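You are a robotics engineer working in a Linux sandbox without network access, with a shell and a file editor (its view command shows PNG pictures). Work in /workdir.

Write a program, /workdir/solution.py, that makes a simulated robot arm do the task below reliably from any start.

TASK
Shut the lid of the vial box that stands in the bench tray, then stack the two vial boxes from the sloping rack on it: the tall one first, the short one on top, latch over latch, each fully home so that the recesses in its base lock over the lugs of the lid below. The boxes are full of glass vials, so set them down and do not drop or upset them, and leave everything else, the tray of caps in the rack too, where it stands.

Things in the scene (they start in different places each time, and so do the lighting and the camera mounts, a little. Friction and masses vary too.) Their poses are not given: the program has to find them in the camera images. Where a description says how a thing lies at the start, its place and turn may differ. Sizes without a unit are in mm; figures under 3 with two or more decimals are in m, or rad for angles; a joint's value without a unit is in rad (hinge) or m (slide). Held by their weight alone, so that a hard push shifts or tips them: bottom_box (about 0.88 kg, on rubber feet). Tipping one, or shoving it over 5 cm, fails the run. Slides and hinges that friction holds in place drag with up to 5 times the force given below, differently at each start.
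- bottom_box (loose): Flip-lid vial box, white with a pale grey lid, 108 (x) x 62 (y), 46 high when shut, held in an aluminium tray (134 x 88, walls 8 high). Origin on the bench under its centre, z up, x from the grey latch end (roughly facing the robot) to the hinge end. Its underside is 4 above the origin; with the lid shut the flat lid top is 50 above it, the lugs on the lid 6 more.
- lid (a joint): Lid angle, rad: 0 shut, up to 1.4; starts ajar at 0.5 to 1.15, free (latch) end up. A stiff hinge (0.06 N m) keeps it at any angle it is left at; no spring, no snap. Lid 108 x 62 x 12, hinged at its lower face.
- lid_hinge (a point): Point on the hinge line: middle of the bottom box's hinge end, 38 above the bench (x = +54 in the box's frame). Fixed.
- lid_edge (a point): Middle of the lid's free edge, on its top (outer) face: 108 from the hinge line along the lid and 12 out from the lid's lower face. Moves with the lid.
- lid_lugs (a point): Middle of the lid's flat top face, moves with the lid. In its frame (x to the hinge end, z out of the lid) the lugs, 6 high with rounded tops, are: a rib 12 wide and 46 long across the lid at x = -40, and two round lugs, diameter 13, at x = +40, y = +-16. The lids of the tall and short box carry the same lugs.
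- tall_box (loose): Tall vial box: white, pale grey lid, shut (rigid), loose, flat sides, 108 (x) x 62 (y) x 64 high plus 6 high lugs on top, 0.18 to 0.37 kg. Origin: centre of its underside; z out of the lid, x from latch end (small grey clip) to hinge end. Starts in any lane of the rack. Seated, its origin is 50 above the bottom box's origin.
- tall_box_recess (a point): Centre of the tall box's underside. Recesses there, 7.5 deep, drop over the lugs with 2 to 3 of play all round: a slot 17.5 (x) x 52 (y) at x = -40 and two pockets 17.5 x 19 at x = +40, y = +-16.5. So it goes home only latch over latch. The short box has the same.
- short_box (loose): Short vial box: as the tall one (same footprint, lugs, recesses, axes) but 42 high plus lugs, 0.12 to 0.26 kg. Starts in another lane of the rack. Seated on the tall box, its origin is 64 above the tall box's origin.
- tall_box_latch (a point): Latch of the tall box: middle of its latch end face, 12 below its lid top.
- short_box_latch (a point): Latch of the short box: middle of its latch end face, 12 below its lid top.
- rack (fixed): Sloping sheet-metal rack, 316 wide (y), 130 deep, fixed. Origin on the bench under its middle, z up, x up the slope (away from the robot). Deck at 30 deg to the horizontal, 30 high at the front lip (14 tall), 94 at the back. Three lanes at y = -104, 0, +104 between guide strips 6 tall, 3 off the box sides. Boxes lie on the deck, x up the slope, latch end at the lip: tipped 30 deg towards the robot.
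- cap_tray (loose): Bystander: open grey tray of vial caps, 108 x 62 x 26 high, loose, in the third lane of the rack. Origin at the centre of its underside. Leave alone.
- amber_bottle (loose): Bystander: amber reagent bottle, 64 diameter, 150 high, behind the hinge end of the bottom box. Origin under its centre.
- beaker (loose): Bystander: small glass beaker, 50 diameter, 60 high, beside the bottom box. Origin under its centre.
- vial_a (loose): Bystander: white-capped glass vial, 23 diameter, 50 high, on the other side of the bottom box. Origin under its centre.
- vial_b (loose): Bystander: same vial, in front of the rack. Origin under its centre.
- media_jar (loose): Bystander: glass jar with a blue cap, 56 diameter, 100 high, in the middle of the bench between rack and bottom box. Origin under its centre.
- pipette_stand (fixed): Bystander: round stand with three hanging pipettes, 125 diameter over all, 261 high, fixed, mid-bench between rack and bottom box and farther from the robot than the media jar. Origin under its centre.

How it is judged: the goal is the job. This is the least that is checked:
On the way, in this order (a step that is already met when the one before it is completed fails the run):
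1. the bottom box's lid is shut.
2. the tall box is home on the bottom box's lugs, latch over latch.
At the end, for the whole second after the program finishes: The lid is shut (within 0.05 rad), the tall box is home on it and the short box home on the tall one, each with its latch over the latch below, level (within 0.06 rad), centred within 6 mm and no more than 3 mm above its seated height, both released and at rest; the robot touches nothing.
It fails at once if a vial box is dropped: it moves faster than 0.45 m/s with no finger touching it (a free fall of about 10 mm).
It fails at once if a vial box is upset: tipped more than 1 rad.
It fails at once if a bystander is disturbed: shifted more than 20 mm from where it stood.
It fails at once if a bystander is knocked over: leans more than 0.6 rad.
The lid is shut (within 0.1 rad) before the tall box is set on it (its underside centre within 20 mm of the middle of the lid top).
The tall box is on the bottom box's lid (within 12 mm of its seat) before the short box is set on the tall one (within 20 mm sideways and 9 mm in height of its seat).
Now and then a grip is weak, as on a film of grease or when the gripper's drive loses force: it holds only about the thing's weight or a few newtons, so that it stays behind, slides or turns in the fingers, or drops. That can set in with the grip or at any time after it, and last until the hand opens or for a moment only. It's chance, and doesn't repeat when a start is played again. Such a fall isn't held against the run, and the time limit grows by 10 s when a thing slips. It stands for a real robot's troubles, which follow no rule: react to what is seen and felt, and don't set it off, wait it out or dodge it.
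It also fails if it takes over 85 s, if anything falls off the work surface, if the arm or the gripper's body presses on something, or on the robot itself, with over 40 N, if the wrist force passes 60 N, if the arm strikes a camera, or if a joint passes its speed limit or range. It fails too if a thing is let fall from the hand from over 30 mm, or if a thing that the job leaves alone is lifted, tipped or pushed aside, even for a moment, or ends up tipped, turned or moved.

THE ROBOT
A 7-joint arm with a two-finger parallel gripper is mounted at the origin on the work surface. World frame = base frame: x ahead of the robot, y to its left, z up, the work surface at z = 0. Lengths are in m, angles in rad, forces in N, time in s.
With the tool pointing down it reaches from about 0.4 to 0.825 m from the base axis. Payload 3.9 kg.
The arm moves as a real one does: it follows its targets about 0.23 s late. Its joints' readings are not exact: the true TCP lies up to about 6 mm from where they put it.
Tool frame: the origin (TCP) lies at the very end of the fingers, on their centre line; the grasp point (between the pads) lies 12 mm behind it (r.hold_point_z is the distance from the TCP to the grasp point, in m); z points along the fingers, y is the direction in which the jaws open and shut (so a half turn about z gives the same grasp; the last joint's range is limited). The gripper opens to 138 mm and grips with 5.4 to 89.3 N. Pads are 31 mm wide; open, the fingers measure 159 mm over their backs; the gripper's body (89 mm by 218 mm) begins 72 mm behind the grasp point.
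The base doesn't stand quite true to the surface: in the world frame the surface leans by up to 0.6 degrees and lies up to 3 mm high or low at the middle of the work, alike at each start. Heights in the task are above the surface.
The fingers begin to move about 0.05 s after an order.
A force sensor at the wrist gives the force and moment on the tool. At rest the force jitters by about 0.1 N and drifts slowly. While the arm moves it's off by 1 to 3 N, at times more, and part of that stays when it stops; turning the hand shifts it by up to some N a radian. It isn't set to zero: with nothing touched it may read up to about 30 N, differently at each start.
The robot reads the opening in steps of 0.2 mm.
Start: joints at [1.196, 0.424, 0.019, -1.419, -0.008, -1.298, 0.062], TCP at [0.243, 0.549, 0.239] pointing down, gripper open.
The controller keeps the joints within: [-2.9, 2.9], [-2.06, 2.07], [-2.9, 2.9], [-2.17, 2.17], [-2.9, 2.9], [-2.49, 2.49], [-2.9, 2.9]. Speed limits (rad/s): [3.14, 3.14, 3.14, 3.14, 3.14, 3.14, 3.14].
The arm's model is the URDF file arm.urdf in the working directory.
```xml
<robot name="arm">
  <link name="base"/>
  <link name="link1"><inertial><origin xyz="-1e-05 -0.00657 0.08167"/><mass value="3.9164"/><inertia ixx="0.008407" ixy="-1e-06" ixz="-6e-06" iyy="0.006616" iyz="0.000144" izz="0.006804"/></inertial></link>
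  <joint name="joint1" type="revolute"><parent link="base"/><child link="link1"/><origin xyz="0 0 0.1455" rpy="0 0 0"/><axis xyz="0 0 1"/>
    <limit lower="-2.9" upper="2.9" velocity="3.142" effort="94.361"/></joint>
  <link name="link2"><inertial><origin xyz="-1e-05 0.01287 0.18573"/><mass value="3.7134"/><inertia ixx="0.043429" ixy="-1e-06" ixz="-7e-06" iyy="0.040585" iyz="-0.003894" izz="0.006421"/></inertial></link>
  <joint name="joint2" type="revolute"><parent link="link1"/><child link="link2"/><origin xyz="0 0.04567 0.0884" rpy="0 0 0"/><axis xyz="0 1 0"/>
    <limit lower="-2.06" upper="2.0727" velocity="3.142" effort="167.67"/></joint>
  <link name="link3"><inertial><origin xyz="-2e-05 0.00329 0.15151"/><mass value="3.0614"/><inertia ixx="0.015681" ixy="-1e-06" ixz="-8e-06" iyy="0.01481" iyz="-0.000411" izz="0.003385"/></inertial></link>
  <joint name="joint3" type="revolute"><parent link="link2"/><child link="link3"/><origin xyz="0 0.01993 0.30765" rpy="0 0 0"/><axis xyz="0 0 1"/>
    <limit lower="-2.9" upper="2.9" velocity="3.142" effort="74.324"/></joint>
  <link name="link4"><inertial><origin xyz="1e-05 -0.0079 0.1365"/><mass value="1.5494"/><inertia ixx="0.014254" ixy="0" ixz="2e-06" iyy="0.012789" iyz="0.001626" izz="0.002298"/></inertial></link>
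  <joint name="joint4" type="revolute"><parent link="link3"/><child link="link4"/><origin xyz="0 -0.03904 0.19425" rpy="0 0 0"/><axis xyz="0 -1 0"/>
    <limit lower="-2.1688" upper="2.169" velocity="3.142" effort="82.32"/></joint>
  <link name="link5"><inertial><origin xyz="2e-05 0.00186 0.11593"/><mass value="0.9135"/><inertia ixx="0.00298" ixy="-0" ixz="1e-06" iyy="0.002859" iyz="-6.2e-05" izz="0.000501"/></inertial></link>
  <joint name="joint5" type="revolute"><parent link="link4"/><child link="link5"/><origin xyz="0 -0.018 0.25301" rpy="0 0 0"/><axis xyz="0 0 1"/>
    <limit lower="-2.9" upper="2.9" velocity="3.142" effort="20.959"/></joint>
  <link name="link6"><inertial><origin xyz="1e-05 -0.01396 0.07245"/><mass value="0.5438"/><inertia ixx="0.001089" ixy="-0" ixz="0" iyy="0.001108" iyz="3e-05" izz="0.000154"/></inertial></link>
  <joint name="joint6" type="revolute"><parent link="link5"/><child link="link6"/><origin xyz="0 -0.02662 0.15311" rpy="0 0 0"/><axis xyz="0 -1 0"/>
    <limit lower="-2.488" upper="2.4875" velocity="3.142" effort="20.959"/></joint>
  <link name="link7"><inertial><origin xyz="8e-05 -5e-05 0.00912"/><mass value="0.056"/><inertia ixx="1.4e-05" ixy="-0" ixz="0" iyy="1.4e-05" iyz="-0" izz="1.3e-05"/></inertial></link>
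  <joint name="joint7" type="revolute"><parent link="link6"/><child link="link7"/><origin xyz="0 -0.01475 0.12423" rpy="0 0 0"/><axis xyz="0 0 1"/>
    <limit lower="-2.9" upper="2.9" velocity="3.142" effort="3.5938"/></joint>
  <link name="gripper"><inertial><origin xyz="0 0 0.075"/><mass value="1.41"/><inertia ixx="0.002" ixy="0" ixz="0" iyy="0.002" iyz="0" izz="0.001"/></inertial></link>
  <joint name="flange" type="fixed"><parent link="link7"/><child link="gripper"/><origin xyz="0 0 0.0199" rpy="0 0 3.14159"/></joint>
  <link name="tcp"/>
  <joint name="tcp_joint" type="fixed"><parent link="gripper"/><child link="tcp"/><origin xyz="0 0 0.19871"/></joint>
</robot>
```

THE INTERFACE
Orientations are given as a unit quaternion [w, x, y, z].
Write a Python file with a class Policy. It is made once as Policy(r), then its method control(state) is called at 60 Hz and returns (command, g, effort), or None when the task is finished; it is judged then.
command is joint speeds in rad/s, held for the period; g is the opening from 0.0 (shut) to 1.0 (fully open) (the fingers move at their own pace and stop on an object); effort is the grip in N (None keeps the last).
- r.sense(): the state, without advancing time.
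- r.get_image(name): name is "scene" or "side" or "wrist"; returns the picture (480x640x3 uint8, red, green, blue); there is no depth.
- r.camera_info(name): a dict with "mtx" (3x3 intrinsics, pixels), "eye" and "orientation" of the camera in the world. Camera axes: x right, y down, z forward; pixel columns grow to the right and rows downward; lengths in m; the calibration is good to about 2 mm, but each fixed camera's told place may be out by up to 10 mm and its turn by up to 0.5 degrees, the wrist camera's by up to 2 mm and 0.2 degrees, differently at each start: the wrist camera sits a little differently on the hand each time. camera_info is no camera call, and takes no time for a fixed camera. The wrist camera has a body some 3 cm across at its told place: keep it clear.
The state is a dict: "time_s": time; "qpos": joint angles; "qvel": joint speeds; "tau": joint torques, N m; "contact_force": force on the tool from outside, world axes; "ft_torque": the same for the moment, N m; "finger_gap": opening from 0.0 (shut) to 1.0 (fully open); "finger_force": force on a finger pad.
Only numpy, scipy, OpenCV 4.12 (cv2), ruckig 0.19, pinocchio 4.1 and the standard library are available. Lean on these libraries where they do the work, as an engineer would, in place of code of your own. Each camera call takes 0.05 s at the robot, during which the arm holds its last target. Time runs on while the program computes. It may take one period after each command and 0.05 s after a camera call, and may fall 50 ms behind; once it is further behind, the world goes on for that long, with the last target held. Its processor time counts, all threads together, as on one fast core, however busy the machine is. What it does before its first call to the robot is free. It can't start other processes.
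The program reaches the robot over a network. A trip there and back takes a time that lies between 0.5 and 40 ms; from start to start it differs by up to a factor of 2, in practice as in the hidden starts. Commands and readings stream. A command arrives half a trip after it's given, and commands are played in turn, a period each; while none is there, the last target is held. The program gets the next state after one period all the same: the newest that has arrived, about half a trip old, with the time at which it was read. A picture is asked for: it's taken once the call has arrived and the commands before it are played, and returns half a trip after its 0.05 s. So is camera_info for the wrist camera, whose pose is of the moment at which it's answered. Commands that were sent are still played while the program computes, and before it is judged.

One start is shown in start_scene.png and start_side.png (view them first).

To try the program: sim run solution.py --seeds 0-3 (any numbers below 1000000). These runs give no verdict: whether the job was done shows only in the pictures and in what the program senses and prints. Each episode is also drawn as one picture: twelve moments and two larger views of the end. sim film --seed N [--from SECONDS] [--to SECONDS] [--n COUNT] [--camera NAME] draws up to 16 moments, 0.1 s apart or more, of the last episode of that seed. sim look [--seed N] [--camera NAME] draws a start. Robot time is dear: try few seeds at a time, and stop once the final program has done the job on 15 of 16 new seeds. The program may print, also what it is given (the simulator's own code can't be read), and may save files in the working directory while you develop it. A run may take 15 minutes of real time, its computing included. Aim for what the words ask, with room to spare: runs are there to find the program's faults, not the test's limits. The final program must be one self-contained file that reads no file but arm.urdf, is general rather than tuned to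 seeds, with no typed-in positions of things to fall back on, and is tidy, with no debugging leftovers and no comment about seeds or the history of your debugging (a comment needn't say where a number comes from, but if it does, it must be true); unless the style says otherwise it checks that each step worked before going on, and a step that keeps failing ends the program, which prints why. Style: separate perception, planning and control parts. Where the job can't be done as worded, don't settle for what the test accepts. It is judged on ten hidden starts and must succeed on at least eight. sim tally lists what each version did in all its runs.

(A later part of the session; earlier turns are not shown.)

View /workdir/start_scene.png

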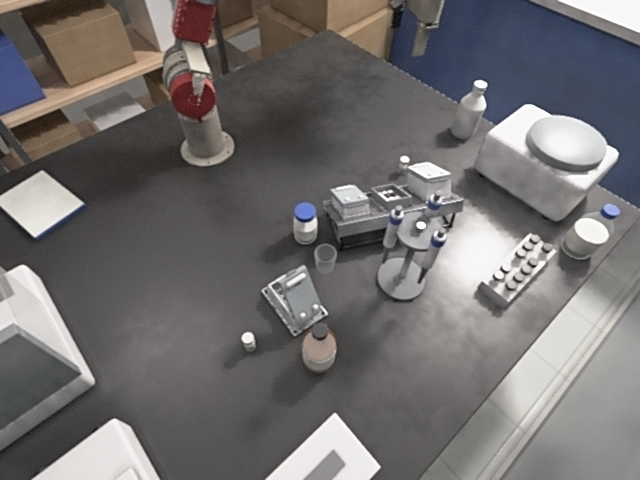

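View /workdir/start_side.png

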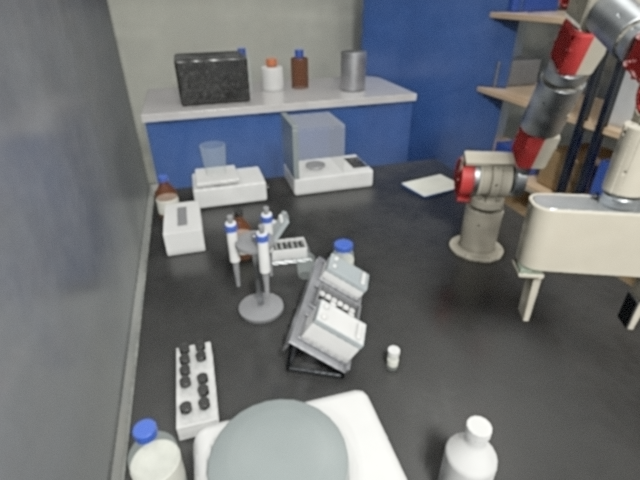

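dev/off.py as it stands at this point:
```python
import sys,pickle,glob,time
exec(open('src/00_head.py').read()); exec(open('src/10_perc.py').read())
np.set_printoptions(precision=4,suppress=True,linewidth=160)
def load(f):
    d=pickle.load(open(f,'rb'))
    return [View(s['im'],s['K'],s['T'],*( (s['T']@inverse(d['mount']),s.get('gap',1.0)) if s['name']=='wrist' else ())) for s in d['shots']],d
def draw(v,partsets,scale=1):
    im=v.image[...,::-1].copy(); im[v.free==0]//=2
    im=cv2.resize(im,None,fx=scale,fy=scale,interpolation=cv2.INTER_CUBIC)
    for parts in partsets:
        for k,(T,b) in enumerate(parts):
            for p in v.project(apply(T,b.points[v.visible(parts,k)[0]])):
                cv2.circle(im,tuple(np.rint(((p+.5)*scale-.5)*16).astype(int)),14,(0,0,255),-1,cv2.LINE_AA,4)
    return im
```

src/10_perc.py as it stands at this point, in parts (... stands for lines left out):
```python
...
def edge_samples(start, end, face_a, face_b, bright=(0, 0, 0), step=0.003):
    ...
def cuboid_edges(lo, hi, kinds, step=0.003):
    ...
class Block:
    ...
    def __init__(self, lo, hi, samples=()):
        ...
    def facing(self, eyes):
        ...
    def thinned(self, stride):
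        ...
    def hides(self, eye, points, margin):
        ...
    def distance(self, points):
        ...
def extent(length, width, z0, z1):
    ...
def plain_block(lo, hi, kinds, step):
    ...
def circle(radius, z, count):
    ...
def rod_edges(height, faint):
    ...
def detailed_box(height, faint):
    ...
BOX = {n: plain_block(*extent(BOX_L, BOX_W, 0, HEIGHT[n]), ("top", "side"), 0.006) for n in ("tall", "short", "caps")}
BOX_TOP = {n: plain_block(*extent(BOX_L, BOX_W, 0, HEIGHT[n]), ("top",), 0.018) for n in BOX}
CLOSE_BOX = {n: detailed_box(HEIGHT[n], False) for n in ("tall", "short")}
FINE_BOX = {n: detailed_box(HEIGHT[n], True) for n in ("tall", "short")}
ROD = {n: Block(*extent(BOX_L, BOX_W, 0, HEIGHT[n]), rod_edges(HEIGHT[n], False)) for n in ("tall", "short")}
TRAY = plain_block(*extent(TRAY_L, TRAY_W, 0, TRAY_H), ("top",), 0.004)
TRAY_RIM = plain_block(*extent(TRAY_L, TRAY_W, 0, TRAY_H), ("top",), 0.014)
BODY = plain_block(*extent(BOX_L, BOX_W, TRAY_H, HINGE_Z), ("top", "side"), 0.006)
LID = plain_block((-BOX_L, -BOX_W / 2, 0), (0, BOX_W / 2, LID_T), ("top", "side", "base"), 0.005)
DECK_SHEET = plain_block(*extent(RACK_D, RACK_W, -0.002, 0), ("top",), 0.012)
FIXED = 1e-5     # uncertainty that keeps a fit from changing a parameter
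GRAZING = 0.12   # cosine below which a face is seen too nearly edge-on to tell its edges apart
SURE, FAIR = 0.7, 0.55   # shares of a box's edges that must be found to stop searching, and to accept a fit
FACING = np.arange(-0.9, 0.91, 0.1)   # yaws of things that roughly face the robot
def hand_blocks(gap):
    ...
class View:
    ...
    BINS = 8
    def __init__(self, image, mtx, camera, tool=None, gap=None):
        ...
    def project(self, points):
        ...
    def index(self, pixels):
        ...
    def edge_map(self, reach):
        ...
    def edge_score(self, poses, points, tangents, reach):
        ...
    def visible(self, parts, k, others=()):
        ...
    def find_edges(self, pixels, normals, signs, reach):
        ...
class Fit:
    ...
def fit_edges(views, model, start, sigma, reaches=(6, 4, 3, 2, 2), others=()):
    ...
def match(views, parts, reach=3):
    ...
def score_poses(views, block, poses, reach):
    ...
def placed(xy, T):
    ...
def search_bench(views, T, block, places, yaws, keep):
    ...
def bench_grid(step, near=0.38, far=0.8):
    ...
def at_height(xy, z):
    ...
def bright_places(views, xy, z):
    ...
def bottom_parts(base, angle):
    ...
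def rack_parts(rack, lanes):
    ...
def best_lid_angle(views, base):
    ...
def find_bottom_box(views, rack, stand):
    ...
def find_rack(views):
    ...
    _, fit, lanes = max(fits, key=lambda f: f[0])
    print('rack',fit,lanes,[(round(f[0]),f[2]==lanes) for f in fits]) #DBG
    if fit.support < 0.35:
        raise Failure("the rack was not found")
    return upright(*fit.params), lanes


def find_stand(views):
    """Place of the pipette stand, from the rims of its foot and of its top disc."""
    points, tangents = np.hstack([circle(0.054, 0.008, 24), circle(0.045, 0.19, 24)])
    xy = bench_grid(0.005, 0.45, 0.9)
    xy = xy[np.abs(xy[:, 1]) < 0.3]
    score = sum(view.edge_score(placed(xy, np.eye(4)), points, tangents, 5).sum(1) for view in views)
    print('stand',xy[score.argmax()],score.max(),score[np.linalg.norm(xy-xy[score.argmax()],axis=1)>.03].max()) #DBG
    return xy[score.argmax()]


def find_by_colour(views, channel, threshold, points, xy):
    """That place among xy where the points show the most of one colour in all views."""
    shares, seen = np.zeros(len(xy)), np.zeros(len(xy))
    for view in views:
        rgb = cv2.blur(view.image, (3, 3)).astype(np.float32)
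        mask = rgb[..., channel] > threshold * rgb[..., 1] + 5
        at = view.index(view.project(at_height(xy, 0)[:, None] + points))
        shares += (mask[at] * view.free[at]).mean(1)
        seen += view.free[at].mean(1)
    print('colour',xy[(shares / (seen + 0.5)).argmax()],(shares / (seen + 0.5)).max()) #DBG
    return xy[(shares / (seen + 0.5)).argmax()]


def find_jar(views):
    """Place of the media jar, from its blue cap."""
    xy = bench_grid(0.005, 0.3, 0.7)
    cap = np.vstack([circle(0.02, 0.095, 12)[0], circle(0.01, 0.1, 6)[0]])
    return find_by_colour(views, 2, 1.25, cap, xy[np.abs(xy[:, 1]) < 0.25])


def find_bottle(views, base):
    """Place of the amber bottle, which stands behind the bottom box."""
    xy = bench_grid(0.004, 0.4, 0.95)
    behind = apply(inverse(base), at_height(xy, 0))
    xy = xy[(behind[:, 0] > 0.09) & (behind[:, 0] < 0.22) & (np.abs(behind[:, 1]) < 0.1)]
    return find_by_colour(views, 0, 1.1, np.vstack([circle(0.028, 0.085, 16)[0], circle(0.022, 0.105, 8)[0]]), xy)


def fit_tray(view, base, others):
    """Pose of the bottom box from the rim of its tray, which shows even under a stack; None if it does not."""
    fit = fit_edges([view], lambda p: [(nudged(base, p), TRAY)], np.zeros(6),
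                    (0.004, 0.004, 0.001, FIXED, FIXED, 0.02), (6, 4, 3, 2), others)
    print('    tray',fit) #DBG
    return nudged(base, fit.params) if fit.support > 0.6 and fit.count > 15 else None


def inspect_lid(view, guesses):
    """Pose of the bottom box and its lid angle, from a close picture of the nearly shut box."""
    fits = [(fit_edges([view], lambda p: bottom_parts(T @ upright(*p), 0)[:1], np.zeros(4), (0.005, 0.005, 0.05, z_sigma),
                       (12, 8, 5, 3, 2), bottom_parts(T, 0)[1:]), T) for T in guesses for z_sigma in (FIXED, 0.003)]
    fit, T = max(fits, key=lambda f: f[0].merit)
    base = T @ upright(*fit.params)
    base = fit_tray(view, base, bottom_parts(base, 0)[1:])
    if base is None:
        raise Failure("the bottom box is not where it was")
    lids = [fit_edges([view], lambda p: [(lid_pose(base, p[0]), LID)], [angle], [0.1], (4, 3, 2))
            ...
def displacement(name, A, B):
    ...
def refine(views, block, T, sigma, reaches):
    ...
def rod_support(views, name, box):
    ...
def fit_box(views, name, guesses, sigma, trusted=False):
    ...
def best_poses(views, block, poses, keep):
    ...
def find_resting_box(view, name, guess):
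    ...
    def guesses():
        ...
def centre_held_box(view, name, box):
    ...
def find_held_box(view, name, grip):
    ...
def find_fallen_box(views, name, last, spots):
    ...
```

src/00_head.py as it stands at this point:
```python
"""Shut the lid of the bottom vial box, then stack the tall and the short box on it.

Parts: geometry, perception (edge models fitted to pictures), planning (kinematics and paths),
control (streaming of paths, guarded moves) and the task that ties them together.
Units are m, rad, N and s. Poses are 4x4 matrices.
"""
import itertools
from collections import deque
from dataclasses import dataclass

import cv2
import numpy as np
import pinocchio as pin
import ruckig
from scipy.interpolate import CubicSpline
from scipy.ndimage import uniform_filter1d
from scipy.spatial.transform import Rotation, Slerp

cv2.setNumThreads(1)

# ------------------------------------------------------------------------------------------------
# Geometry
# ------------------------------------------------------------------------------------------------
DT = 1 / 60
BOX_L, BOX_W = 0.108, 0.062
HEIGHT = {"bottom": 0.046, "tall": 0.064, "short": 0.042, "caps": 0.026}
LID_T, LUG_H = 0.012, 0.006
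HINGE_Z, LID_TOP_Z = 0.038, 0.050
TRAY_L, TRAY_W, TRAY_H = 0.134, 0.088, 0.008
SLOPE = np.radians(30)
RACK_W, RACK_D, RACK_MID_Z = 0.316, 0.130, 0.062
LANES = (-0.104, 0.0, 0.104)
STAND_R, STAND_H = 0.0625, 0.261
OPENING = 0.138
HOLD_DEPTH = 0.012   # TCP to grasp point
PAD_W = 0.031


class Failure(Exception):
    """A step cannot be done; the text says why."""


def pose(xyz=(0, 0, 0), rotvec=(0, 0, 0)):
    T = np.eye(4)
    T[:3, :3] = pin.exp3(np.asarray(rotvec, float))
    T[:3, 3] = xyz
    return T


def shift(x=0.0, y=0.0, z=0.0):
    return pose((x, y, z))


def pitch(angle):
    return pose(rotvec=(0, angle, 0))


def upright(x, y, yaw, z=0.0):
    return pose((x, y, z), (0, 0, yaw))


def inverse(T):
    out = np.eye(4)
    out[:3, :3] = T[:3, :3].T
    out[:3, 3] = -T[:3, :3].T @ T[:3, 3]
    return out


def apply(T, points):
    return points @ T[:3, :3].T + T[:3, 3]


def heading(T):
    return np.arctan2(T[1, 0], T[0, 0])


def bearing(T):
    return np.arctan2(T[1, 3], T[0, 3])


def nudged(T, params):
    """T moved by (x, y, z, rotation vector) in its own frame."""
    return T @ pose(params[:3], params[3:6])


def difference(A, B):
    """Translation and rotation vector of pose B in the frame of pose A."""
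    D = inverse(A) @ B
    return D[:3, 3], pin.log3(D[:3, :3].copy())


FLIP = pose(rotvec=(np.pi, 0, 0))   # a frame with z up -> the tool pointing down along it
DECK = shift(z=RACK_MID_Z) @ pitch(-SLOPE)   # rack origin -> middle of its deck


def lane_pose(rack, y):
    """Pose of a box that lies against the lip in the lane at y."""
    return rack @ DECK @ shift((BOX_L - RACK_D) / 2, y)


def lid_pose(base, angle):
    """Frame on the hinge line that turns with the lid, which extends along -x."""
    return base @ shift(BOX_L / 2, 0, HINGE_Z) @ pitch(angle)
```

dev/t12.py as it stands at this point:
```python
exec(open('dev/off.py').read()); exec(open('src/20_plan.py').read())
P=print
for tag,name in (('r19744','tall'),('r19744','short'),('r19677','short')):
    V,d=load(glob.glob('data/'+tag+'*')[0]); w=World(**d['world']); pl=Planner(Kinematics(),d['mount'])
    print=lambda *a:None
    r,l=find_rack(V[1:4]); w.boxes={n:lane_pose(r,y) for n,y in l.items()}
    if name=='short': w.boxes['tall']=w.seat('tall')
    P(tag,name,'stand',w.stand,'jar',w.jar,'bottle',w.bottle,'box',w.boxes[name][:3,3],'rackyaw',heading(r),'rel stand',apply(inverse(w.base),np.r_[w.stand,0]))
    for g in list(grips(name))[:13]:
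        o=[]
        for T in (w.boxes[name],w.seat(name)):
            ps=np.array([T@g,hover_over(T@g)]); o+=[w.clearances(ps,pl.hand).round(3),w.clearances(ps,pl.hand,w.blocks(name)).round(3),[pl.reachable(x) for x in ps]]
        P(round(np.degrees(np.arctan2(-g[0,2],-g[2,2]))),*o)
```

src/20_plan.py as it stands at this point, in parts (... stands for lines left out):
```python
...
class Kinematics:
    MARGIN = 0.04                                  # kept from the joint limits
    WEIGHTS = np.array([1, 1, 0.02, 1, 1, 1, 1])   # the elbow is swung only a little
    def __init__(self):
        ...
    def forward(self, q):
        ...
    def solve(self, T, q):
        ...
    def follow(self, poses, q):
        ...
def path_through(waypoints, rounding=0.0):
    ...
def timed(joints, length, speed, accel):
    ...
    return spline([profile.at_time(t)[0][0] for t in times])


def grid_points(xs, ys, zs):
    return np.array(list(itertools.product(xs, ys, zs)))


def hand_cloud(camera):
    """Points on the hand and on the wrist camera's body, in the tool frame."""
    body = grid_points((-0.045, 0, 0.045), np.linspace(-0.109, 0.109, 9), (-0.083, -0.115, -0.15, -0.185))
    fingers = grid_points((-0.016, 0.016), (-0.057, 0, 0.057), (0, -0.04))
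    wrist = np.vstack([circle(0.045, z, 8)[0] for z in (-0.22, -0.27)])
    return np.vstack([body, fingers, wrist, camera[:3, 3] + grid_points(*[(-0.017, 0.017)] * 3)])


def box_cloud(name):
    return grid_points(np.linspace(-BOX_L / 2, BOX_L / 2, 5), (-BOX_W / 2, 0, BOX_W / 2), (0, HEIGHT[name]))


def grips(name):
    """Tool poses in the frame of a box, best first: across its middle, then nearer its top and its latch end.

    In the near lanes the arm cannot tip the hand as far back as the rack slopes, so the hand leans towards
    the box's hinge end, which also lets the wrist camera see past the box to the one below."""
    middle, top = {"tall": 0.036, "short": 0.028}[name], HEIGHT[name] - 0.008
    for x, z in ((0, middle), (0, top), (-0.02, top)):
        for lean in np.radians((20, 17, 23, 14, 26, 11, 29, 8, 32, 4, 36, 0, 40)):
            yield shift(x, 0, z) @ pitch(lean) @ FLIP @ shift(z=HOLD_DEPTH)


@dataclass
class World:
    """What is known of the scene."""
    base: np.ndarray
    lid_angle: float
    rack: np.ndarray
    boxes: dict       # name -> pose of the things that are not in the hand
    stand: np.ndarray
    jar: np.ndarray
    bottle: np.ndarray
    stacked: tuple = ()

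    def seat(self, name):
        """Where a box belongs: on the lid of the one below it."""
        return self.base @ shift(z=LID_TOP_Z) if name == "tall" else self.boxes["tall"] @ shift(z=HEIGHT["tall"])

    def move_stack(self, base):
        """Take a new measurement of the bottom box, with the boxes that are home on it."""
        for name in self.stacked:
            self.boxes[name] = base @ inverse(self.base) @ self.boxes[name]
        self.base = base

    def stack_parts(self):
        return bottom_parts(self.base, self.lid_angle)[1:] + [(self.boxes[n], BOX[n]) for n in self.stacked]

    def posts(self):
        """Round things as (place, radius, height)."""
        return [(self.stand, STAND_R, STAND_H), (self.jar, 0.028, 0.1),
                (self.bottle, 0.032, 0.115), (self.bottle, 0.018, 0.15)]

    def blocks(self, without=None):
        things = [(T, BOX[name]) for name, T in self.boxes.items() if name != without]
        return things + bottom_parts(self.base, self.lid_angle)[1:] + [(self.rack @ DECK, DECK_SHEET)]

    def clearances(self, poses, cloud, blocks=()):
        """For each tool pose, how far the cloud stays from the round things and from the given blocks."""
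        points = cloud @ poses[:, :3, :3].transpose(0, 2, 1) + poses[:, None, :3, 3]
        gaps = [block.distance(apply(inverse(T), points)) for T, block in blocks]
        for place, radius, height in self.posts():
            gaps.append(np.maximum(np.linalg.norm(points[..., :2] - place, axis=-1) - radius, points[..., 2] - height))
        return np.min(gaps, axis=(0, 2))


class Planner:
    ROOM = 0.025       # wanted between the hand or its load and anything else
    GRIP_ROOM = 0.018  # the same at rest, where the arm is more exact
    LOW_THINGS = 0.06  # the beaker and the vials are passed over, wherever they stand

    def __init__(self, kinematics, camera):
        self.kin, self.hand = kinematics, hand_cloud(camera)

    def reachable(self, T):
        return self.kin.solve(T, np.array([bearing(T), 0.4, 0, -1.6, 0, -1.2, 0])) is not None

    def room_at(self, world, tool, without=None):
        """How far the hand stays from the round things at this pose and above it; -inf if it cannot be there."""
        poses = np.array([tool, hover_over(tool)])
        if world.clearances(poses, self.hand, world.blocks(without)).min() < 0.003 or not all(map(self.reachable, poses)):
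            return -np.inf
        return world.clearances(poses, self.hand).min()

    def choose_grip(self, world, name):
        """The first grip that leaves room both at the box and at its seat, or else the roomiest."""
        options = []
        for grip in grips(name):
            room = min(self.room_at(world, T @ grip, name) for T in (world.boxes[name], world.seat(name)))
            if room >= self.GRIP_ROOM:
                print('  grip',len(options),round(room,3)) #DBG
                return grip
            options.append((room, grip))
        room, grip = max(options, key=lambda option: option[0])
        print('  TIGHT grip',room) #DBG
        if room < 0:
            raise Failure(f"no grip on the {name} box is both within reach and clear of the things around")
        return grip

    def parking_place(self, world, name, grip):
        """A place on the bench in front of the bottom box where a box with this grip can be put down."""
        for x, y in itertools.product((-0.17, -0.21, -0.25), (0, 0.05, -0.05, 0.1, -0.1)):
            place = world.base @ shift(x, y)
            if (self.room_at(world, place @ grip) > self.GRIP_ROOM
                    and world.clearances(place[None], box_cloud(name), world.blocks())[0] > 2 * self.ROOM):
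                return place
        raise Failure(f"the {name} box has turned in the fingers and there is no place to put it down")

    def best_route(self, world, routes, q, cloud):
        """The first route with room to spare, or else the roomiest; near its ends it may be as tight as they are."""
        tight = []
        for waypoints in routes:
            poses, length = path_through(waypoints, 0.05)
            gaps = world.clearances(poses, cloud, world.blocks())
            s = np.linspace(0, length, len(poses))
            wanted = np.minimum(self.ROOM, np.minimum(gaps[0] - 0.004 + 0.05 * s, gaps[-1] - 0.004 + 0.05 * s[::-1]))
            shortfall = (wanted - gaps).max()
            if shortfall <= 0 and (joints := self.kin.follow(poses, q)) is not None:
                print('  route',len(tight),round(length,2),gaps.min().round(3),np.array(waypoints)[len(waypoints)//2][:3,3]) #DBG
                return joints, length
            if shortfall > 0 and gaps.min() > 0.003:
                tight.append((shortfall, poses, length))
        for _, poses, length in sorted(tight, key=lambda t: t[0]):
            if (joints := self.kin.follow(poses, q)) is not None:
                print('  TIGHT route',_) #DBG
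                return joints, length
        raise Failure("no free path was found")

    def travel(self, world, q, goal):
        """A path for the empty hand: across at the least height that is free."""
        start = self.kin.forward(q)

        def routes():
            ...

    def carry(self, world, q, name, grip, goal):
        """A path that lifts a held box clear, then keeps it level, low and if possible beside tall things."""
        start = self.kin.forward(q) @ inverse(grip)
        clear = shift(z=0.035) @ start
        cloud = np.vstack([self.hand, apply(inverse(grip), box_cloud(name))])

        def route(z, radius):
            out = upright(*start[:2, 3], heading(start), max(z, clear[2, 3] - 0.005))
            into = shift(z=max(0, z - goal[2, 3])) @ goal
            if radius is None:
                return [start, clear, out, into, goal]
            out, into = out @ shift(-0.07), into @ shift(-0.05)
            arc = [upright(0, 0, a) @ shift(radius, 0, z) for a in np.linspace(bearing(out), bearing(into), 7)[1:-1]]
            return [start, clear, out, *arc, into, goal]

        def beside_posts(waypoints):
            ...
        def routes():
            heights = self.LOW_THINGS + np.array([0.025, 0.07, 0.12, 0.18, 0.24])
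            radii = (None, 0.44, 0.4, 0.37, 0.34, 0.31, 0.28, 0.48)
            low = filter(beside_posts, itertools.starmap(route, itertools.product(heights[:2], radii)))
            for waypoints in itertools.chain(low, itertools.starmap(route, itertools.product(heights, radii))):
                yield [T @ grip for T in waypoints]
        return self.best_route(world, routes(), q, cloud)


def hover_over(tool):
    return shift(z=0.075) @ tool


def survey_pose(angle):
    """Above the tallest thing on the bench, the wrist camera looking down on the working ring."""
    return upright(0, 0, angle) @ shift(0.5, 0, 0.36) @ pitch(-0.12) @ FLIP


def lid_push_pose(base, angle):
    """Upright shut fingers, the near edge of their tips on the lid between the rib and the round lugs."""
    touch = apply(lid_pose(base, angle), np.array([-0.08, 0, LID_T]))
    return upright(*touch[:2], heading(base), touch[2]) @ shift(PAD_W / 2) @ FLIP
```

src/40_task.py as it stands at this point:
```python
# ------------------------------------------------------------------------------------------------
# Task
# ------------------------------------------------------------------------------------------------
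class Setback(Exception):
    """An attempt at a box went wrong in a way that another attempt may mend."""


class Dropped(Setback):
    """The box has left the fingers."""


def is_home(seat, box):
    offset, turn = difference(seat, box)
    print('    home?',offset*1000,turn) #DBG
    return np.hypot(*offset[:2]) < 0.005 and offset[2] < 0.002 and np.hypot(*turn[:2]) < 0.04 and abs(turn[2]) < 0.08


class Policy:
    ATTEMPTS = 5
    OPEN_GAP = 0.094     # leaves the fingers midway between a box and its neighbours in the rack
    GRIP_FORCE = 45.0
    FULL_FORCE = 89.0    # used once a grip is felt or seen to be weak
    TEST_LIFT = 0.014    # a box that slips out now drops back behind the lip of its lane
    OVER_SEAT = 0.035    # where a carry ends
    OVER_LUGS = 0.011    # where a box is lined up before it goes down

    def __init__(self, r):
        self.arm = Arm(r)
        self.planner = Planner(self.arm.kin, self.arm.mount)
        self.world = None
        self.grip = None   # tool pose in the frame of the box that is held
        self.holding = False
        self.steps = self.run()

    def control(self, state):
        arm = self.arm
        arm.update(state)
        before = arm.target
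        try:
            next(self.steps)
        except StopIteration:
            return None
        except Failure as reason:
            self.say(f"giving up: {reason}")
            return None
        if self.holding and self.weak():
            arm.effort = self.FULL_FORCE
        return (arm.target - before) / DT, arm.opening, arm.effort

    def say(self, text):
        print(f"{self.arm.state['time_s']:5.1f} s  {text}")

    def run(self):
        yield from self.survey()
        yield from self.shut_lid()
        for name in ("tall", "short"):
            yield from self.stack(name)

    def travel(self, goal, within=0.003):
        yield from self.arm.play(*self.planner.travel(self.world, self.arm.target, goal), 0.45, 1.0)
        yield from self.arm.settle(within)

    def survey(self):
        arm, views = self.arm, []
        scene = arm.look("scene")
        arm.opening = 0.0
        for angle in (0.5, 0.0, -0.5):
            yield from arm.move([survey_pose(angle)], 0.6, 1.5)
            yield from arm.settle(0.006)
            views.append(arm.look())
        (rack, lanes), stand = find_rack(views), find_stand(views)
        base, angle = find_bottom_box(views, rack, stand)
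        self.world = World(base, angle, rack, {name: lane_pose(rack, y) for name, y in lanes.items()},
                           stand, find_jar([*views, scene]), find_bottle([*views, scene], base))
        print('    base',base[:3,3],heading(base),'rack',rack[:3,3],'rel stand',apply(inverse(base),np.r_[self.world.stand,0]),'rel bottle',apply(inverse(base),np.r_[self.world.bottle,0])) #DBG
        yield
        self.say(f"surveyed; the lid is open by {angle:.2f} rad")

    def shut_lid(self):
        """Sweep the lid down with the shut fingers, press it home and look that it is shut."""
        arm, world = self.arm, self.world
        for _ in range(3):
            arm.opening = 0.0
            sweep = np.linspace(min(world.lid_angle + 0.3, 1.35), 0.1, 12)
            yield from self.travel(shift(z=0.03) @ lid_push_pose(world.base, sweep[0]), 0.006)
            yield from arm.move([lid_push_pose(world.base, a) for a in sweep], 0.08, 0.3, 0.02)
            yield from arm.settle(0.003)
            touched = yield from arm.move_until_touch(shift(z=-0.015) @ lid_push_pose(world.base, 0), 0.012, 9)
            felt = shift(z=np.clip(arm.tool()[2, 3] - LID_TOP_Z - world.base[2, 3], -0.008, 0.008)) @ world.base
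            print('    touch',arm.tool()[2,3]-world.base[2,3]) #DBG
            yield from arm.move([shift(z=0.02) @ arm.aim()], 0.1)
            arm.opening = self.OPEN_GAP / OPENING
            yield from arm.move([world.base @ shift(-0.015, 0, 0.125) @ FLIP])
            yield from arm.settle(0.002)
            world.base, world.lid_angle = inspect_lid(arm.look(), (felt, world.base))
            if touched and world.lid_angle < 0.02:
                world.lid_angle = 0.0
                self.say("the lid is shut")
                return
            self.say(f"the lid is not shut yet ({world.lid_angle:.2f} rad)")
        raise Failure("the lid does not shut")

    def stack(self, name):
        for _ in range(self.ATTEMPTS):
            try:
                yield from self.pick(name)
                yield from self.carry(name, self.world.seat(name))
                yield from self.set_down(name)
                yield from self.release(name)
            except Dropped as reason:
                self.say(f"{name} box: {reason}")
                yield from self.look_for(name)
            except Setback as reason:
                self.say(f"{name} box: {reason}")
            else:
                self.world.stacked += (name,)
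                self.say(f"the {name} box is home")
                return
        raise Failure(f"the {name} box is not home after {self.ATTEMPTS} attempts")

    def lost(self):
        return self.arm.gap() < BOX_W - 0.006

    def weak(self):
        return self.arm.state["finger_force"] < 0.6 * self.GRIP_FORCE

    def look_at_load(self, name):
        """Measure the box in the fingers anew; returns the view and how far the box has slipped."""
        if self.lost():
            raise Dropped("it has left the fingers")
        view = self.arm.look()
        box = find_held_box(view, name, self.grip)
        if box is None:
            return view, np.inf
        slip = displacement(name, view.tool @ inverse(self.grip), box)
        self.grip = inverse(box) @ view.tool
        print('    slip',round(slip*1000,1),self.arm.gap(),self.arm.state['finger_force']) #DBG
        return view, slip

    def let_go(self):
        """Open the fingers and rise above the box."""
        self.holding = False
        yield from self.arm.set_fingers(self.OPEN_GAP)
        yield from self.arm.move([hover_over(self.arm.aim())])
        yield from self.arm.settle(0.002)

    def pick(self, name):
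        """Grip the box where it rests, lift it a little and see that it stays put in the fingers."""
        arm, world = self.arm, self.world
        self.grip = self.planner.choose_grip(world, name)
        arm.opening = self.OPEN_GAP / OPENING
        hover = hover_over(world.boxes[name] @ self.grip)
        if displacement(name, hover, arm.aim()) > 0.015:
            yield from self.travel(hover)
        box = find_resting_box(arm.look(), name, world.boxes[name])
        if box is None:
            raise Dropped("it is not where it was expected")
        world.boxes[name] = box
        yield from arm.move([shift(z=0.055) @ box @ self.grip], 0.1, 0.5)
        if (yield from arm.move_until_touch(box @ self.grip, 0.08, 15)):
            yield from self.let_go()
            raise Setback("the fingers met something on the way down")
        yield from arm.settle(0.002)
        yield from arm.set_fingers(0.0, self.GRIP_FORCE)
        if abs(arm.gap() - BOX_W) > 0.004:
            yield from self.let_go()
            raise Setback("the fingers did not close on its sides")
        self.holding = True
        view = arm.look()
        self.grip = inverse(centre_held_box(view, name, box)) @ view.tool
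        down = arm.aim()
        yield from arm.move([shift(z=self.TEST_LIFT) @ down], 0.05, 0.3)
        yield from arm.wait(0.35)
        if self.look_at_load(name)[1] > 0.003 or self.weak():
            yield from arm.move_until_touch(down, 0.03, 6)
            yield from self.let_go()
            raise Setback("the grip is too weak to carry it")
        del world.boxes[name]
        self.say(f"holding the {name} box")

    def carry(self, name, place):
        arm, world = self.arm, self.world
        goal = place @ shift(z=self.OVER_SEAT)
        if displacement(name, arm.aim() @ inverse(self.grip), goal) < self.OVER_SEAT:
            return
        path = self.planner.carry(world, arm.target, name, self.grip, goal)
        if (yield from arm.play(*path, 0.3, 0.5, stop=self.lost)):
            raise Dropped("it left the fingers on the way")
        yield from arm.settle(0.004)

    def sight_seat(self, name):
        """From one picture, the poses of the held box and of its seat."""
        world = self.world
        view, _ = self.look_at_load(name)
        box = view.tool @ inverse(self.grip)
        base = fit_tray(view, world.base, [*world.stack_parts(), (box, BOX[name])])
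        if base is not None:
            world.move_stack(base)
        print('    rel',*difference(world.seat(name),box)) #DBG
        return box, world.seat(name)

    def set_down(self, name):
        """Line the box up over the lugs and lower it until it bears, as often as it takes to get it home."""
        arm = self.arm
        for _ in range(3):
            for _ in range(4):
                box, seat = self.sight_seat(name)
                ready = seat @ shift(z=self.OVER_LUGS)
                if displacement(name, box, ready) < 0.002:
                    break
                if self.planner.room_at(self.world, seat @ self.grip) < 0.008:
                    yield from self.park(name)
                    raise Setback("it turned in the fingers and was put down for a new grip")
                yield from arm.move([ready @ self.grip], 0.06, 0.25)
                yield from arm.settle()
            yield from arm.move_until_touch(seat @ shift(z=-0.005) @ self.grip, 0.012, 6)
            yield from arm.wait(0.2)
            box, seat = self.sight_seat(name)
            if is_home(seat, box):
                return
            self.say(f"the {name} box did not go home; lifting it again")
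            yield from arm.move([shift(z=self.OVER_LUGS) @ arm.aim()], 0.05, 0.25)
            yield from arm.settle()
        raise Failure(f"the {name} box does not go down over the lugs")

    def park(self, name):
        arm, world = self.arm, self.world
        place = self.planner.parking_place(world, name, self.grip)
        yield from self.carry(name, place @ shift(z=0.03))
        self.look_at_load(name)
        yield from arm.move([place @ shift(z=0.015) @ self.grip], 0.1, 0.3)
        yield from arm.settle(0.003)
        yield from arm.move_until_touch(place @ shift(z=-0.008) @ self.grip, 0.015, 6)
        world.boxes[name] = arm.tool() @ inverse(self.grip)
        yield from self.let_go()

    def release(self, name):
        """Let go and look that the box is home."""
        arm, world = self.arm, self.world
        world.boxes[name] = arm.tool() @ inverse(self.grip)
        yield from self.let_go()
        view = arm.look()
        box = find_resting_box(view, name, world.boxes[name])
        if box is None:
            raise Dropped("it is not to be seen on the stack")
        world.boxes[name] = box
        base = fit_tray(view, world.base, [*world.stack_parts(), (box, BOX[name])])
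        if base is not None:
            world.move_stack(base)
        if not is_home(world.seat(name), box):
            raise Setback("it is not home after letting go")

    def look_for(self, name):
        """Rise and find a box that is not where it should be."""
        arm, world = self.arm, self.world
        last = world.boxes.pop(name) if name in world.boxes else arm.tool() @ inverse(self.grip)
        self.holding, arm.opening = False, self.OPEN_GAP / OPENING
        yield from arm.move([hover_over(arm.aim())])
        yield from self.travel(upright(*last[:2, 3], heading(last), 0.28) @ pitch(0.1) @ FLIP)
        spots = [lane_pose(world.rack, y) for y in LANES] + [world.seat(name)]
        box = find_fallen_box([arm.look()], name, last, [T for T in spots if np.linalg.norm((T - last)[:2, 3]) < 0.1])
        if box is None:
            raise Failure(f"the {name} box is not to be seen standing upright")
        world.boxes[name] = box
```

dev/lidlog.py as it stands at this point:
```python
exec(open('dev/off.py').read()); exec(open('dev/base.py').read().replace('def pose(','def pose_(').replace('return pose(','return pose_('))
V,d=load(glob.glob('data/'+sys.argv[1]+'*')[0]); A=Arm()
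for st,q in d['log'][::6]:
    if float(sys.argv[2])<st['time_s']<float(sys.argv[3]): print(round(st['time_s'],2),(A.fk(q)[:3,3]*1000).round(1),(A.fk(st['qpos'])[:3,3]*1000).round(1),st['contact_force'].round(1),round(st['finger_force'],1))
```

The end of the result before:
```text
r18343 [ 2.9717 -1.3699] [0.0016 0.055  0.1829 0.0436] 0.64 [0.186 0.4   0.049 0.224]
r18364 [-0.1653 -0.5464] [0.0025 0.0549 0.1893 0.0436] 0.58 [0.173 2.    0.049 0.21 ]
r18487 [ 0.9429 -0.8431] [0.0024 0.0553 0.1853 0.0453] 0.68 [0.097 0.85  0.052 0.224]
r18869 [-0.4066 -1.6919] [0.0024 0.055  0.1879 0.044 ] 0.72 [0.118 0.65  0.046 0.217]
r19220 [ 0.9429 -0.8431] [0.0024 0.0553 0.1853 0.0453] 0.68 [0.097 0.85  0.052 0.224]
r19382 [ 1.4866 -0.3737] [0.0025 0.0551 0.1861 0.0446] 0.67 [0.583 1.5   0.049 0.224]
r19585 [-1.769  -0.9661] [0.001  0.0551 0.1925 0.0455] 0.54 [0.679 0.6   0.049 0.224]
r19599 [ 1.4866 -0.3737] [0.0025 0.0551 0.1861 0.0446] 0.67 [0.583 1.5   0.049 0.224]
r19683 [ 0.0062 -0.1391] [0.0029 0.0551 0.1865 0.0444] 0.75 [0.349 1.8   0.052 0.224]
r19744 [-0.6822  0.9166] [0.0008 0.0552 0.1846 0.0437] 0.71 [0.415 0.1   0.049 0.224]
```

```bash
cd /workdir; python3 - <<'E'
p=open('src/10_perc.py').read()
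a=p.index("def find_stand"); b=p.index("def fit_tray")
p=p[:a]+'''def find_stand(views):
    """Place of the pipette stand, from the rims of its foot and of its top disc."""
    points, tangents = np.hstack([circle(0.055, 0.003, 24), circle(DISC_R, 0.186, 24)])
    xy = bench_grid(0.005, 0.45, 0.9)
    xy = xy[np.abs(xy[:, 1]) < 0.3]
    score = sum(view.edge_score(placed(xy, np.eye(4)), points, tangents, 5).sum(1) for view in views)
    print('stand',xy[score.argmax()],score.max(),score[np.linalg.norm(xy-xy[score.argmax()],axis=1)>.03].max()) #DBG
    up = (0, 0, 1)
    rims = Block((0, 0, 0), (0, 0, 0), [(p, t, up, up, (0, 0, 0)) for p, t in zip(points, tangents)])
    return refine(views, rims, shift(*xy[score.argmax()]), (0.005, 0.005, 0.003, FIXED, FIXED, FIXED), (4, 3, 2))[0][:2, 3]


def colour_share(views, channel, ratio, points):
    """For each set of points, the share in all views where the channel outshines green by the ratio."""
    shares, seen = np.zeros(len(points)), np.zeros(len(points))
    for view in views:
        rgb = cv2.blur(view.image, (3, 3)).astype(np.float32)
        mask = rgb[..., channel] > ratio * rgb[..., 1] + 5
        at = view.index(view.project(points))
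        shares += (mask[at] * view.free[at]).mean(1)
        seen += view.free[at].mean(1)
    print('colour',(shares / (seen + 0.5)).max(),np.median(shares / (seen + 0.5))) #DBG
    return shares / (seen + 0.5)


def find_pipettes(views, stand):
    """Places of the three pipettes, from their blue bands; all that they could have, if those do not show."""
    places = circle(STAND_R - PIPETTE_R, 0, 90)[0][:, :2].reshape(3, 30, 2).transpose(1, 0, 2) + stand
    band = np.vstack([circle(0.011, z, 8)[0] for z in (0.216, 0.224)])
    share = colour_share(views, 2, 1.25, np.array([(at_height(xy, 0)[:, None] + band).reshape(-1, 3) for xy in places]))
    return places[share.argmax()] if share.max() > 0.1 else places[::5].reshape(-1, 2)


def find_jar(views):
    """Place of the media jar, from its blue cap."""
    xy = bench_grid(0.005, 0.3, 0.7)
    xy = xy[np.abs(xy[:, 1]) < 0.25]
    cap = np.vstack([circle(0.02, 0.093, 12)[0], circle(0.01, 0.096, 6)[0]])
    return xy[colour_share(views, 2, 1.25, at_height(xy, 0)[:, None] + cap).argmax()]


def find_bottle(views, base):
    """Place of the amber bottle, which stands behind the bottom box."""
    xy = bench_grid(0.004, 0.4, 0.95)
    behind = apply(inverse(base), at_height(xy, 0))
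    xy = xy[(behind[:, 0] > 0.1) & (behind[:, 0] < 0.22) & (np.abs(behind[:, 1]) < 0.1)]
    shoulder = np.vstack([circle(0.028, 0.082, 16)[0], circle(0.022, 0.1, 8)[0]])
    return xy[colour_share(views, 0, 1.1, at_height(xy, 0)[:, None] + shoulder).argmax()]


'''+p[b:]
open('src/10_perc.py','w').write(p)
h=open('src/00_head.py').read().replace("STAND_R, STAND_H = 0.0625, 0.261\n","STAND_R, STAND_H = 0.0625, 0.261\nDISC_R, DISC_Z, PIPETTE_R = 0.045, 0.195, 0.0125\n")
open('src/00_head.py','w').write(h)

p=open('src/20_plan.py').read()
a=p.index("def hand_cloud"); b=p.index("def box_cloud")
p=p[:a]+'''def hand_cloud(camera):
    """Points on the hand and on the wrist camera's body, in the tool frame.

    The body is a slab with round ends; what makes it 89 mm thick is a boss in the middle of its -x side."""
    outline = [(0.03, y) for y in np.linspace(0, 0.084, 7)] + [(0.027, 0.095), (0.02, 0.105), (0.01, 0.109), (0, 0.109)]
    outline = np.unique(np.vstack([np.multiply(outline, s) for s in itertools.product((-1, 1), (-1, 1))]), axis=0)
    slab = np.vstack([at_height(outline, z) for z in np.linspace(-0.095, -0.197, 6)])
    rail = grid_points((-0.02, 0.02), np.linspace(-0.109, 0.109, 11), (-0.084,))
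    boss = np.vstack([grid_points((x,), (-y, y), (-0.084, -0.125)) for x, y in ((-0.06, 0.01), (-0.06, 0.03), (-0.045, 0.06))])
    fingers = grid_points((-0.016, 0.016), (-0.057, 0, 0.057), (0, -0.04))
    wrist = np.vstack([circle(r, z, 10)[0] for r, z in ((0.035, -0.23), (0.035, -0.27), (0.06, -0.3))])
    return np.vstack([slab, rail, boss, fingers, wrist, camera[:3, 3] + grid_points(*[(-0.017, 0.017)] * 3)])


'''+p[b:]
a=p.index("def grips"); b=p.index("@dataclass")
p=p[:a]+'''def grips(name, camera):
    """Tool poses in the frame of a box, best first, that let the wrist camera see its hinge end.

    In the near lanes the arm cannot tip the hand as far back as the rack slopes, so the hand leans towards the
    hinge end. The best grip is across the middle; others are for where the hand's body needs room."""
    middle, top = {"tall": 0.036, "short": 0.028}[name], HEIGHT[name] - 0.008
    options = itertools.product((0, -0.015, 0.015, -0.03, 0.03), (middle, top), range(5, 51, 3))
    for x, z, lean in sorted(options, key=lambda o: abs(o[0]) / 0.012 + (o[1] - middle) / 0.012 + abs(o[2] - 20) / 10):
        grip = shift(x, 0, z) @ pitch(np.radians(lean)) @ FLIP @ shift(z=HOLD_DEPTH)
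        if (grip @ camera)[0, 3] > BOX_L / 2 + 0.035:
            yield grip


'''+p[b:]
p=p.replace("    stand: np.ndarray\n","    stand: np.ndarray\n    pipettes: np.ndarray\n")
p=p.replace('''        return [(self.stand, STAND_R, STAND_H), (self.jar, 0.028, 0.1),
                (self.bottle, 0.032, 0.115), (self.bottle, 0.018, 0.15)]''','''        return [(self.stand, DISC_R, DISC_Z), (self.stand, 0.01, 0.215), (self.jar, 0.028, 0.1),
                (self.bottle, 0.032, 0.115), (self.bottle, 0.018, 0.15),
                *((place, PIPETTE_R, STAND_H) for place in self.pipettes)]''')
a=p.index("        points = cloud @ poses"); b=p.index("class Planner")
p=p[:a]+'''        points = cloud @ poses[:, :3, :3].transpose(0, 2, 1) + poses[:, None, :3, 3]
        x, y, z = np.moveaxis(points, -1, 0).copy()
        gaps = [np.maximum(np.sqrt((x - px) ** 2 + (y - py) ** 2) - radius, z - height).min(1)
                for (px, py), radius, height in self.posts()]
        for T, block in blocks:
            near = (z < apply(T, block.corners)[:, 2].max() + 0.06) & ((x - T[0, 3]) ** 2 + (y - T[1, 3]) ** 2 < 0.25 ** 2)
            gap = np.full(z.shape, 0.06)
            gap[near] = block.distance(apply(inverse(T), points[near]))
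            gaps.append(gap.min(1))
        return np.min(gaps, axis=0)


'''+p[b:]
p=p.replace("self.kin, self.hand = kinematics, hand_cloud(camera)","self.kin, self.camera, self.hand = kinematics, camera, hand_cloud(camera)")
p=p.replace("    LOW_THINGS","    LEAST_ROOM = 0.007\n    LOW_THINGS",1)
a=p.index("    def room_at"); b=p.index("    def parking_place")
p=p[:a]+'''    def room_at(self, world, tool, without=None):
        """How far the hand stays from the round things at this pose; -inf if it cannot get there from above."""
        room = world.clearances(tool[None], self.hand)[0]
        if (room < 0 or world.clearances(tool[None], self.hand, world.blocks(without))[0] < min(room, 0.004)
                or not self.reachable(tool) or not self.reachable(hover_over(tool))):
            return -np.inf
        return room

    def roomiest(self, options, room_of):
        """The first of the options with all the room that is wanted, or else the one with the most: (option, room)."""
        best, most = None, -np.inf
        for option in options:
            room = room_of(option)
            if room > most + 0.001:
                best, most = option, room
            if most >= self.GRIP_ROOM:
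                break
        return best, most

    def choose_grip(self, world, name):
        """A grip with room both at the box and at its seat; failing that, one that serves to move the box."""
        for places in ((world.boxes[name], world.seat(name)), (world.boxes[name],)):
            grip, room = self.roomiest(grips(name, self.camera),
                                       lambda g: min(self.room_at(world, T @ g, name) for T in places))
            if room >= self.LEAST_ROOM:
                print('  grip',len(places),round(room,3),(grip@shift(z=-HOLD_DEPTH))[[0,2],3],round(np.degrees(np.arctan2(-grip[0,2],-grip[2,2])))) #DBG
                return grip
        raise Failure(f"no grip on the {name} box is both within reach and clear of the things around")

    def fits_seat(self, world, name, grip):
        return self.room_at(world, world.seat(name) @ grip) >= self.LEAST_ROOM / 2

    def lid_moves(self, world):
        """Tool poses that sweep the lid shut and one that looks at it, turned and shifted as room requires."""
        def moves(side, turn):
            reach = PAD_W / 2 * np.cos(turn) + 0.01 * abs(np.sin(turn))
            hand = upright(0, 0, turn) @ FLIP
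            sweep = [upright(*touch[:2], heading(world.base), touch[2]) @ shift(reach) @ hand
                     for angle in np.linspace(min(world.lid_angle + 0.3, 1.35), 0.1, 12)
                     for touch in [apply(lid_pose(world.base, angle), np.array([-self.LID_LEVER, side, LID_T]))]]
            return np.array([*sweep, world.base @ shift(-0.015, side, 0.125) @ hand])
        options = itertools.product((0, 0.3, -0.3, 0.6, -0.6, 0.9, -0.9), (0, 0.015, -0.015))
        poses, room = self.roomiest((moves(side, turn) for turn, side in options),
                                    lambda poses: world.clearances(poses, self.hand).min())
        print('  lidroom',round(room,3),round(heading(poses[0])-heading(world.base),2)) #DBG
        if room < self.LEAST_ROOM:
            raise Failure("there is no room for the hand to shut the lid")
        return poses[:-1], poses[-1]

'''+p[b:]
p=p.replace("    LOW_THINGS","    LID_LEVER = 0.08   # from the hinge to where the lid is pushed, between the rib and the round lugs\n    LOW_THINGS",1)
p=p[:p.index("def lid_push_pose")]
p=p.replace("shift(0.5, 0, 0.36) @ pitch(-0.12)","shift(0.53, 0, 0.39) @ pitch(-0.12)")
a=p.index("        def route(z, radius):"); b=p.index("def hover_over")
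p=p[:a]+'''        def exit_from(end, z, dodge, back):
            """Waypoints from above an end of the path towards the robot, first aside if the stand is in the way."""
            level = upright(*end[:2, 3], heading(end), max(z, end[2, 3] - 0.005))
            x, y, _ = apply(inverse(level), np.append(world.stand, 0))
            if dodge and x < 0.15 and abs(y) < 0.22:
                aside = level @ shift(y=-np.sign(y) * (0.22 - abs(y)))
                return [level, aside, aside @ shift(-back)]
            return [level @ shift(-back)]

        def route(z, radius, dodge):
            if radius is None:
                return [start, clear, *exit_from(clear, z, dodge, 0), *exit_from(goal, z, dodge, 0)[::-1], goal]
            out, into = exit_from(clear, z, dodge, 0.07), exit_from(goal, z, dodge, 0.05)[::-1]
            bearings = np.linspace(bearing(out[-1]), bearing(into[0]), 7)[1:-1]
            return [start, clear, *out, *(upright(0, 0, a) @ shift(radius, 0, z) for a in bearings), *into, goal]

        def beside_posts(waypoints):
            return world.clearances(shift(z=-STAND_H) @ path_through(waypoints)[0], box_cloud(name)).min() > 0.01

        def routes():
            heights = self.LOW_THINGS + np.array([0.025, 0.07, 0.12, 0.18, 0.24])
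            radii = (None, 0.44, 0.4, 0.37, 0.34, 0.31, 0.28)
            low = filter(beside_posts, itertools.starmap(route, itertools.product(heights[:2], radii, (False, True))))
            for waypoints in itertools.chain(low, itertools.starmap(route, itertools.product(heights, radii, (False, True)))):
                yield [T @ grip for T in waypoints]
        return self.best_route(world, routes(), q, cloud)


'''+p[b:]
open('src/20_plan.py','w').write(p)

t=open('src/40_task.py').read()
t=t.replace('''        self.world = World(base, angle, rack, {name: lane_pose(rack, y) for name, y in lanes.items()},
                           stand, find_jar([*views, scene]), find_bottle([*views, scene], base))''','''        views.append(scene)
        self.world = World(base, angle, rack, {name: lane_pose(rack, y) for name, y in lanes.items()},
                           stand, find_pipettes(views, stand), find_jar(views), find_bottle(views, base))''')
a=t.index("            sweep = np.linspace"); b=t.index("            felt = ")
t=t[:a]+'''            sweep, lookout = self.planner.lid_moves(world)
            yield from self.travel(shift(z=0.03) @ sweep[0], 0.006)
            yield from arm.move(sweep, 0.08, 0.3, 0.02)
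            yield from arm.settle(0.003)
            touched = yield from arm.move_until_touch(shift(z=-0.023) @ sweep[-1], 0.012, 9)
'''+t[b:]
t=t.replace("arm.move([world.base @ shift(-0.015, 0, 0.125) @ FLIP])","arm.move([lookout])")
t=t.replace('''                if self.planner.room_at(self.world, seat @ self.grip) < 0.008:
                    yield from self.park(name)
                    raise Setback("it turned in the fingers and was put down for a new grip")
''','''                yield from self.check_grip(name)
''')
t=t.replace('''                yield from self.carry(name, self.world.seat(name))''','''                yield from self.check_grip(name)
                yield from self.carry(name, self.world.seat(name))''')
t=t.replace('''    def park(self, name):
        arm, world = self.arm, self.world
''','''    def check_grip(self, name):
        """If the box cannot be seated as it is held, put it down on the bench to be gripped anew."""
        arm, world = self.arm, self.world
        if self.planner.fits_seat(world, name, self.grip):
            return
''').replace('''        world.boxes[name] = arm.tool() @ inverse(self.grip)
        yield from self.let_go()

    def release''','''        world.boxes[name] = arm.tool() @ inverse(self.grip)
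        yield from self.let_go()
        raise Setback("put down for a new grip, as this one leaves the hand no room at the stack")

    def release''')
open('src/40_task.py','w').write(t)
E
cat > dev/plansim.py <<'E'
exec(open('dev/off.py').read()); exec(open('src/20_plan.py').read())
P=print; LOG=[]
def print(*a): LOG.append(' '.join(map(str,a)))
mount=pickle.load(open(glob.glob('data/r19744*')[0],'rb'))['mount']; kin=Kinematics(); pl=Planner(kin,mount)
def sample(rng):
    while True:
        s=rng.choice([-1,1]); U=rng.uniform
        rack=upright(U(.46,.63),s*U(.12,.33),U(-.53,.53),-.005); base=upright(U(.41,.62),-s*U(.14,.39),U(-.42,.42),-.005)
        stand=np.array([U(.58,.72),U(-.13,.13)]); jar=np.array([U(.35,.48),U(-.07,.07)]); bottle=apply(base,np.array([.136,U(-.03,.03),0]))[:2]
        dr=lambda p:Block((-.056,-.158,-1),(.056,.158,1)).distance(apply(inverse(rack),np.r_[p,0])); db=lambda p:Block((-.067,-.044,-1),(.067,.044,1)).distance(apply(inverse(base),np.r_[p,0]))
        if dr(stand)>.08 and db(stand)>.09 and dr(jar)>.05 and db(jar)>.06 and np.linalg.norm(stand-bottle)>.11 and dr(base[:2,3])>.15 and np.hypot(*rack[:2,3])>.52 and np.hypot(*base[:2,3])>.46: break
    a=U(0,2.1); pip=stand+.05*np.array([[np.cos(a+k),np.sin(a+k)] for k in (0,2.094,4.189)])
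    return World(base,U(.5,1.15),rack,{n:lane_pose(rack,y) for n,y in zip(BOX,rng.permutation(LANES))},stand,pip,jar,bottle)
res=[]
for seed in range(int(sys.argv[1]),int(sys.argv[2])):
    w=sample(np.random.default_rng(seed)); LOG.clear(); t=time.process_time(); note=''
    try:
        q=kin.solve(survey_pose(-.5),np.array([-.5,.4,0,-1.4,0,-1.3,0]))
        def line(ws):
            global q
            j=kin.follow(path_through([kin.forward(q),*ws])[0],q)
            if j is None: raise Failure('line')
            q=j[-1]
        sw,lo=pl.lid_moves(w); q=pl.travel(w,q,shift(z=.03)@sw[0])[0][-1]; line([*sw,lo]); w.lid_angle=0
        for n in ('tall','short'):
            for att in range(3):
                g=pl.choose_grip(w,n); T=w.boxes[n]@g
                if att==0: q=pl.travel(w,q,hover_over(T))[0][-1]
                line([T,shift(z=.014)@T]); del w.boxes[n]
                ok=pl.fits_seat(w,n,g); goal=w.seat(n) if ok else pl.parking_place(w,n,g)
                q=pl.carry(w,q,n,g,goal@shift(z=.035 if ok else .065))[0][-1]; line([goal@g,hover_over(goal@g)]); w.boxes[n]=goal
                if ok: break
                note+=' park'
            else: raise Failure('loop')
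    except Failure as e: note+=' FAIL '+str(e)
    dt=time.process_time()-t; tight=[l for l in LOG if 'TIGHT' in l or ('grip' in l and 'grip 2' not in l) or ('room' in l and float(l.split()[1])<.018) or ('grip 2' in l and float(l.split()[2])<.018)]
    if note or tight or dt>3: P(seed,round(dt,1),note,tight, 'rel',apply(inverse(w.base),np.r_[w.stand,0])[:2].round(3),apply(inverse(w.rack),np.r_[w.stand,0])[:2].round(3))
    res.append((dt,'FAIL' in note,'park' in note))
P(np.mean(res,0))
E
export OPENBLAS_NUM_THREADS=1; for k in 0 1 2 3; do python3 dev/plansim.py $((k*60)) $((k*60+60)) > dev/ps$k.txt & done; wait; cat dev/ps?.txt
```

```text
0 0.5  FAIL no grip on the tall box is both within reach and clear of the things around [] rel [0.096 0.273] [-0.019 -0.255]
8 1.3  park park park FAIL loop ['  grip 1 0.121 [0.    0.036] 20', '  grip 1 0.059 [0.    0.036] 20', '  grip 1 0.059 [0.    0.036] 20'] rel [0.032 0.137] [-0.083 -0.277]
43 1.2  FAIL no free path was found ['  grip 1 0.011 [0.03  0.036] 50'] rel [0.059 0.261] [-0.058 -0.249]
47 0.8  ['  grip 2 0.008 [-0.03   0.034] 17'] rel [ 0.138 -0.188] [0.012 0.248]
50 1.0  ['  grip 2 0.017 [0.03  0.036] 23'] rel [0.086 0.329] [-0.076 -0.255]
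54 0.9  FAIL no free path was found [] rel [-0.097  0.169] [-0.056 -0.27 ]
[0.5117 0.0667 0.0167]
67 1.4  park park park FAIL loop ['  grip 1 0.056 [0.    0.036] 26', '  grip 1 0.061 [0.    0.036] 20', '  grip 1 0.061 [0.    0.036] 20'] rel [0.07  0.154] [ 0.216 -0.296]
99 1.1  park ['  grip 1 0.009 [0.03  0.028] 50'] rel [0.068 0.29 ] [-0.024 -0.256]
102 1.0  ['  grip 2 0.015 [-0.015  0.056] 11'] rel [ 0.058 -0.155] [0.007 0.433]
106 1.4  ['  lidroom 0.009 -0.6', '  grip 2 0.015 [-0.015  0.056] 11'] rel [ 0.071 -0.142] [-0.036  0.378]
[0.4512 0.0167 0.0333]
138 2.4  ['  TIGHT route 0.004454303766988788'] rel [0.035 0.176] [-0.146 -0.314]
156 2.1  ['  lidroom 0.016 -0.6', '  grip 2 0.009 [0.03  0.056] 41', '  grip 2 0.014 [0.03  0.028] 47', '  TIGHT route 0.00428710631592949', '  TIGHT route 0.006390866807240065'] rel [ 0.035 -0.157] [0.024 0.397]
166 0.3  FAIL line [] rel [-0.022  0.265] [ 0.195 -0.266]
[0.4448 0.0167 0.    ]
204 1.2  park park park FAIL loop ['  lidroom 0.015 0.9', '  grip 1 0.249 [0.    0.036] 20', '  grip 1 0.078 [0.    0.036] 20', '  grip 1 0.078 [0.    0.036] 20'] rel [ 0.04  -0.147] [0.058 0.424]
222 1.2  ['  grip 2 0.008 [-0.03   0.056] 17', '  grip 2 0.015 [0.03  0.034] 5'] rel [ 0.05  -0.148] [0.178 0.236]
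231 1.5  park park park FAIL loop ['  grip 1 0.089 [0.    0.036] 20', '  grip 1 0.069 [0.    0.036] 20', '  grip 1 0.069 [0.    0.036] 20'] rel [ 0.058 -0.143] [-0.034  0.261]
238 0.8  ['  grip 2 0.015 [-0.03   0.034] 17'] rel [0.085 0.349] [-0.003 -0.269]
[0.4588 0.0333 0.0333]
```

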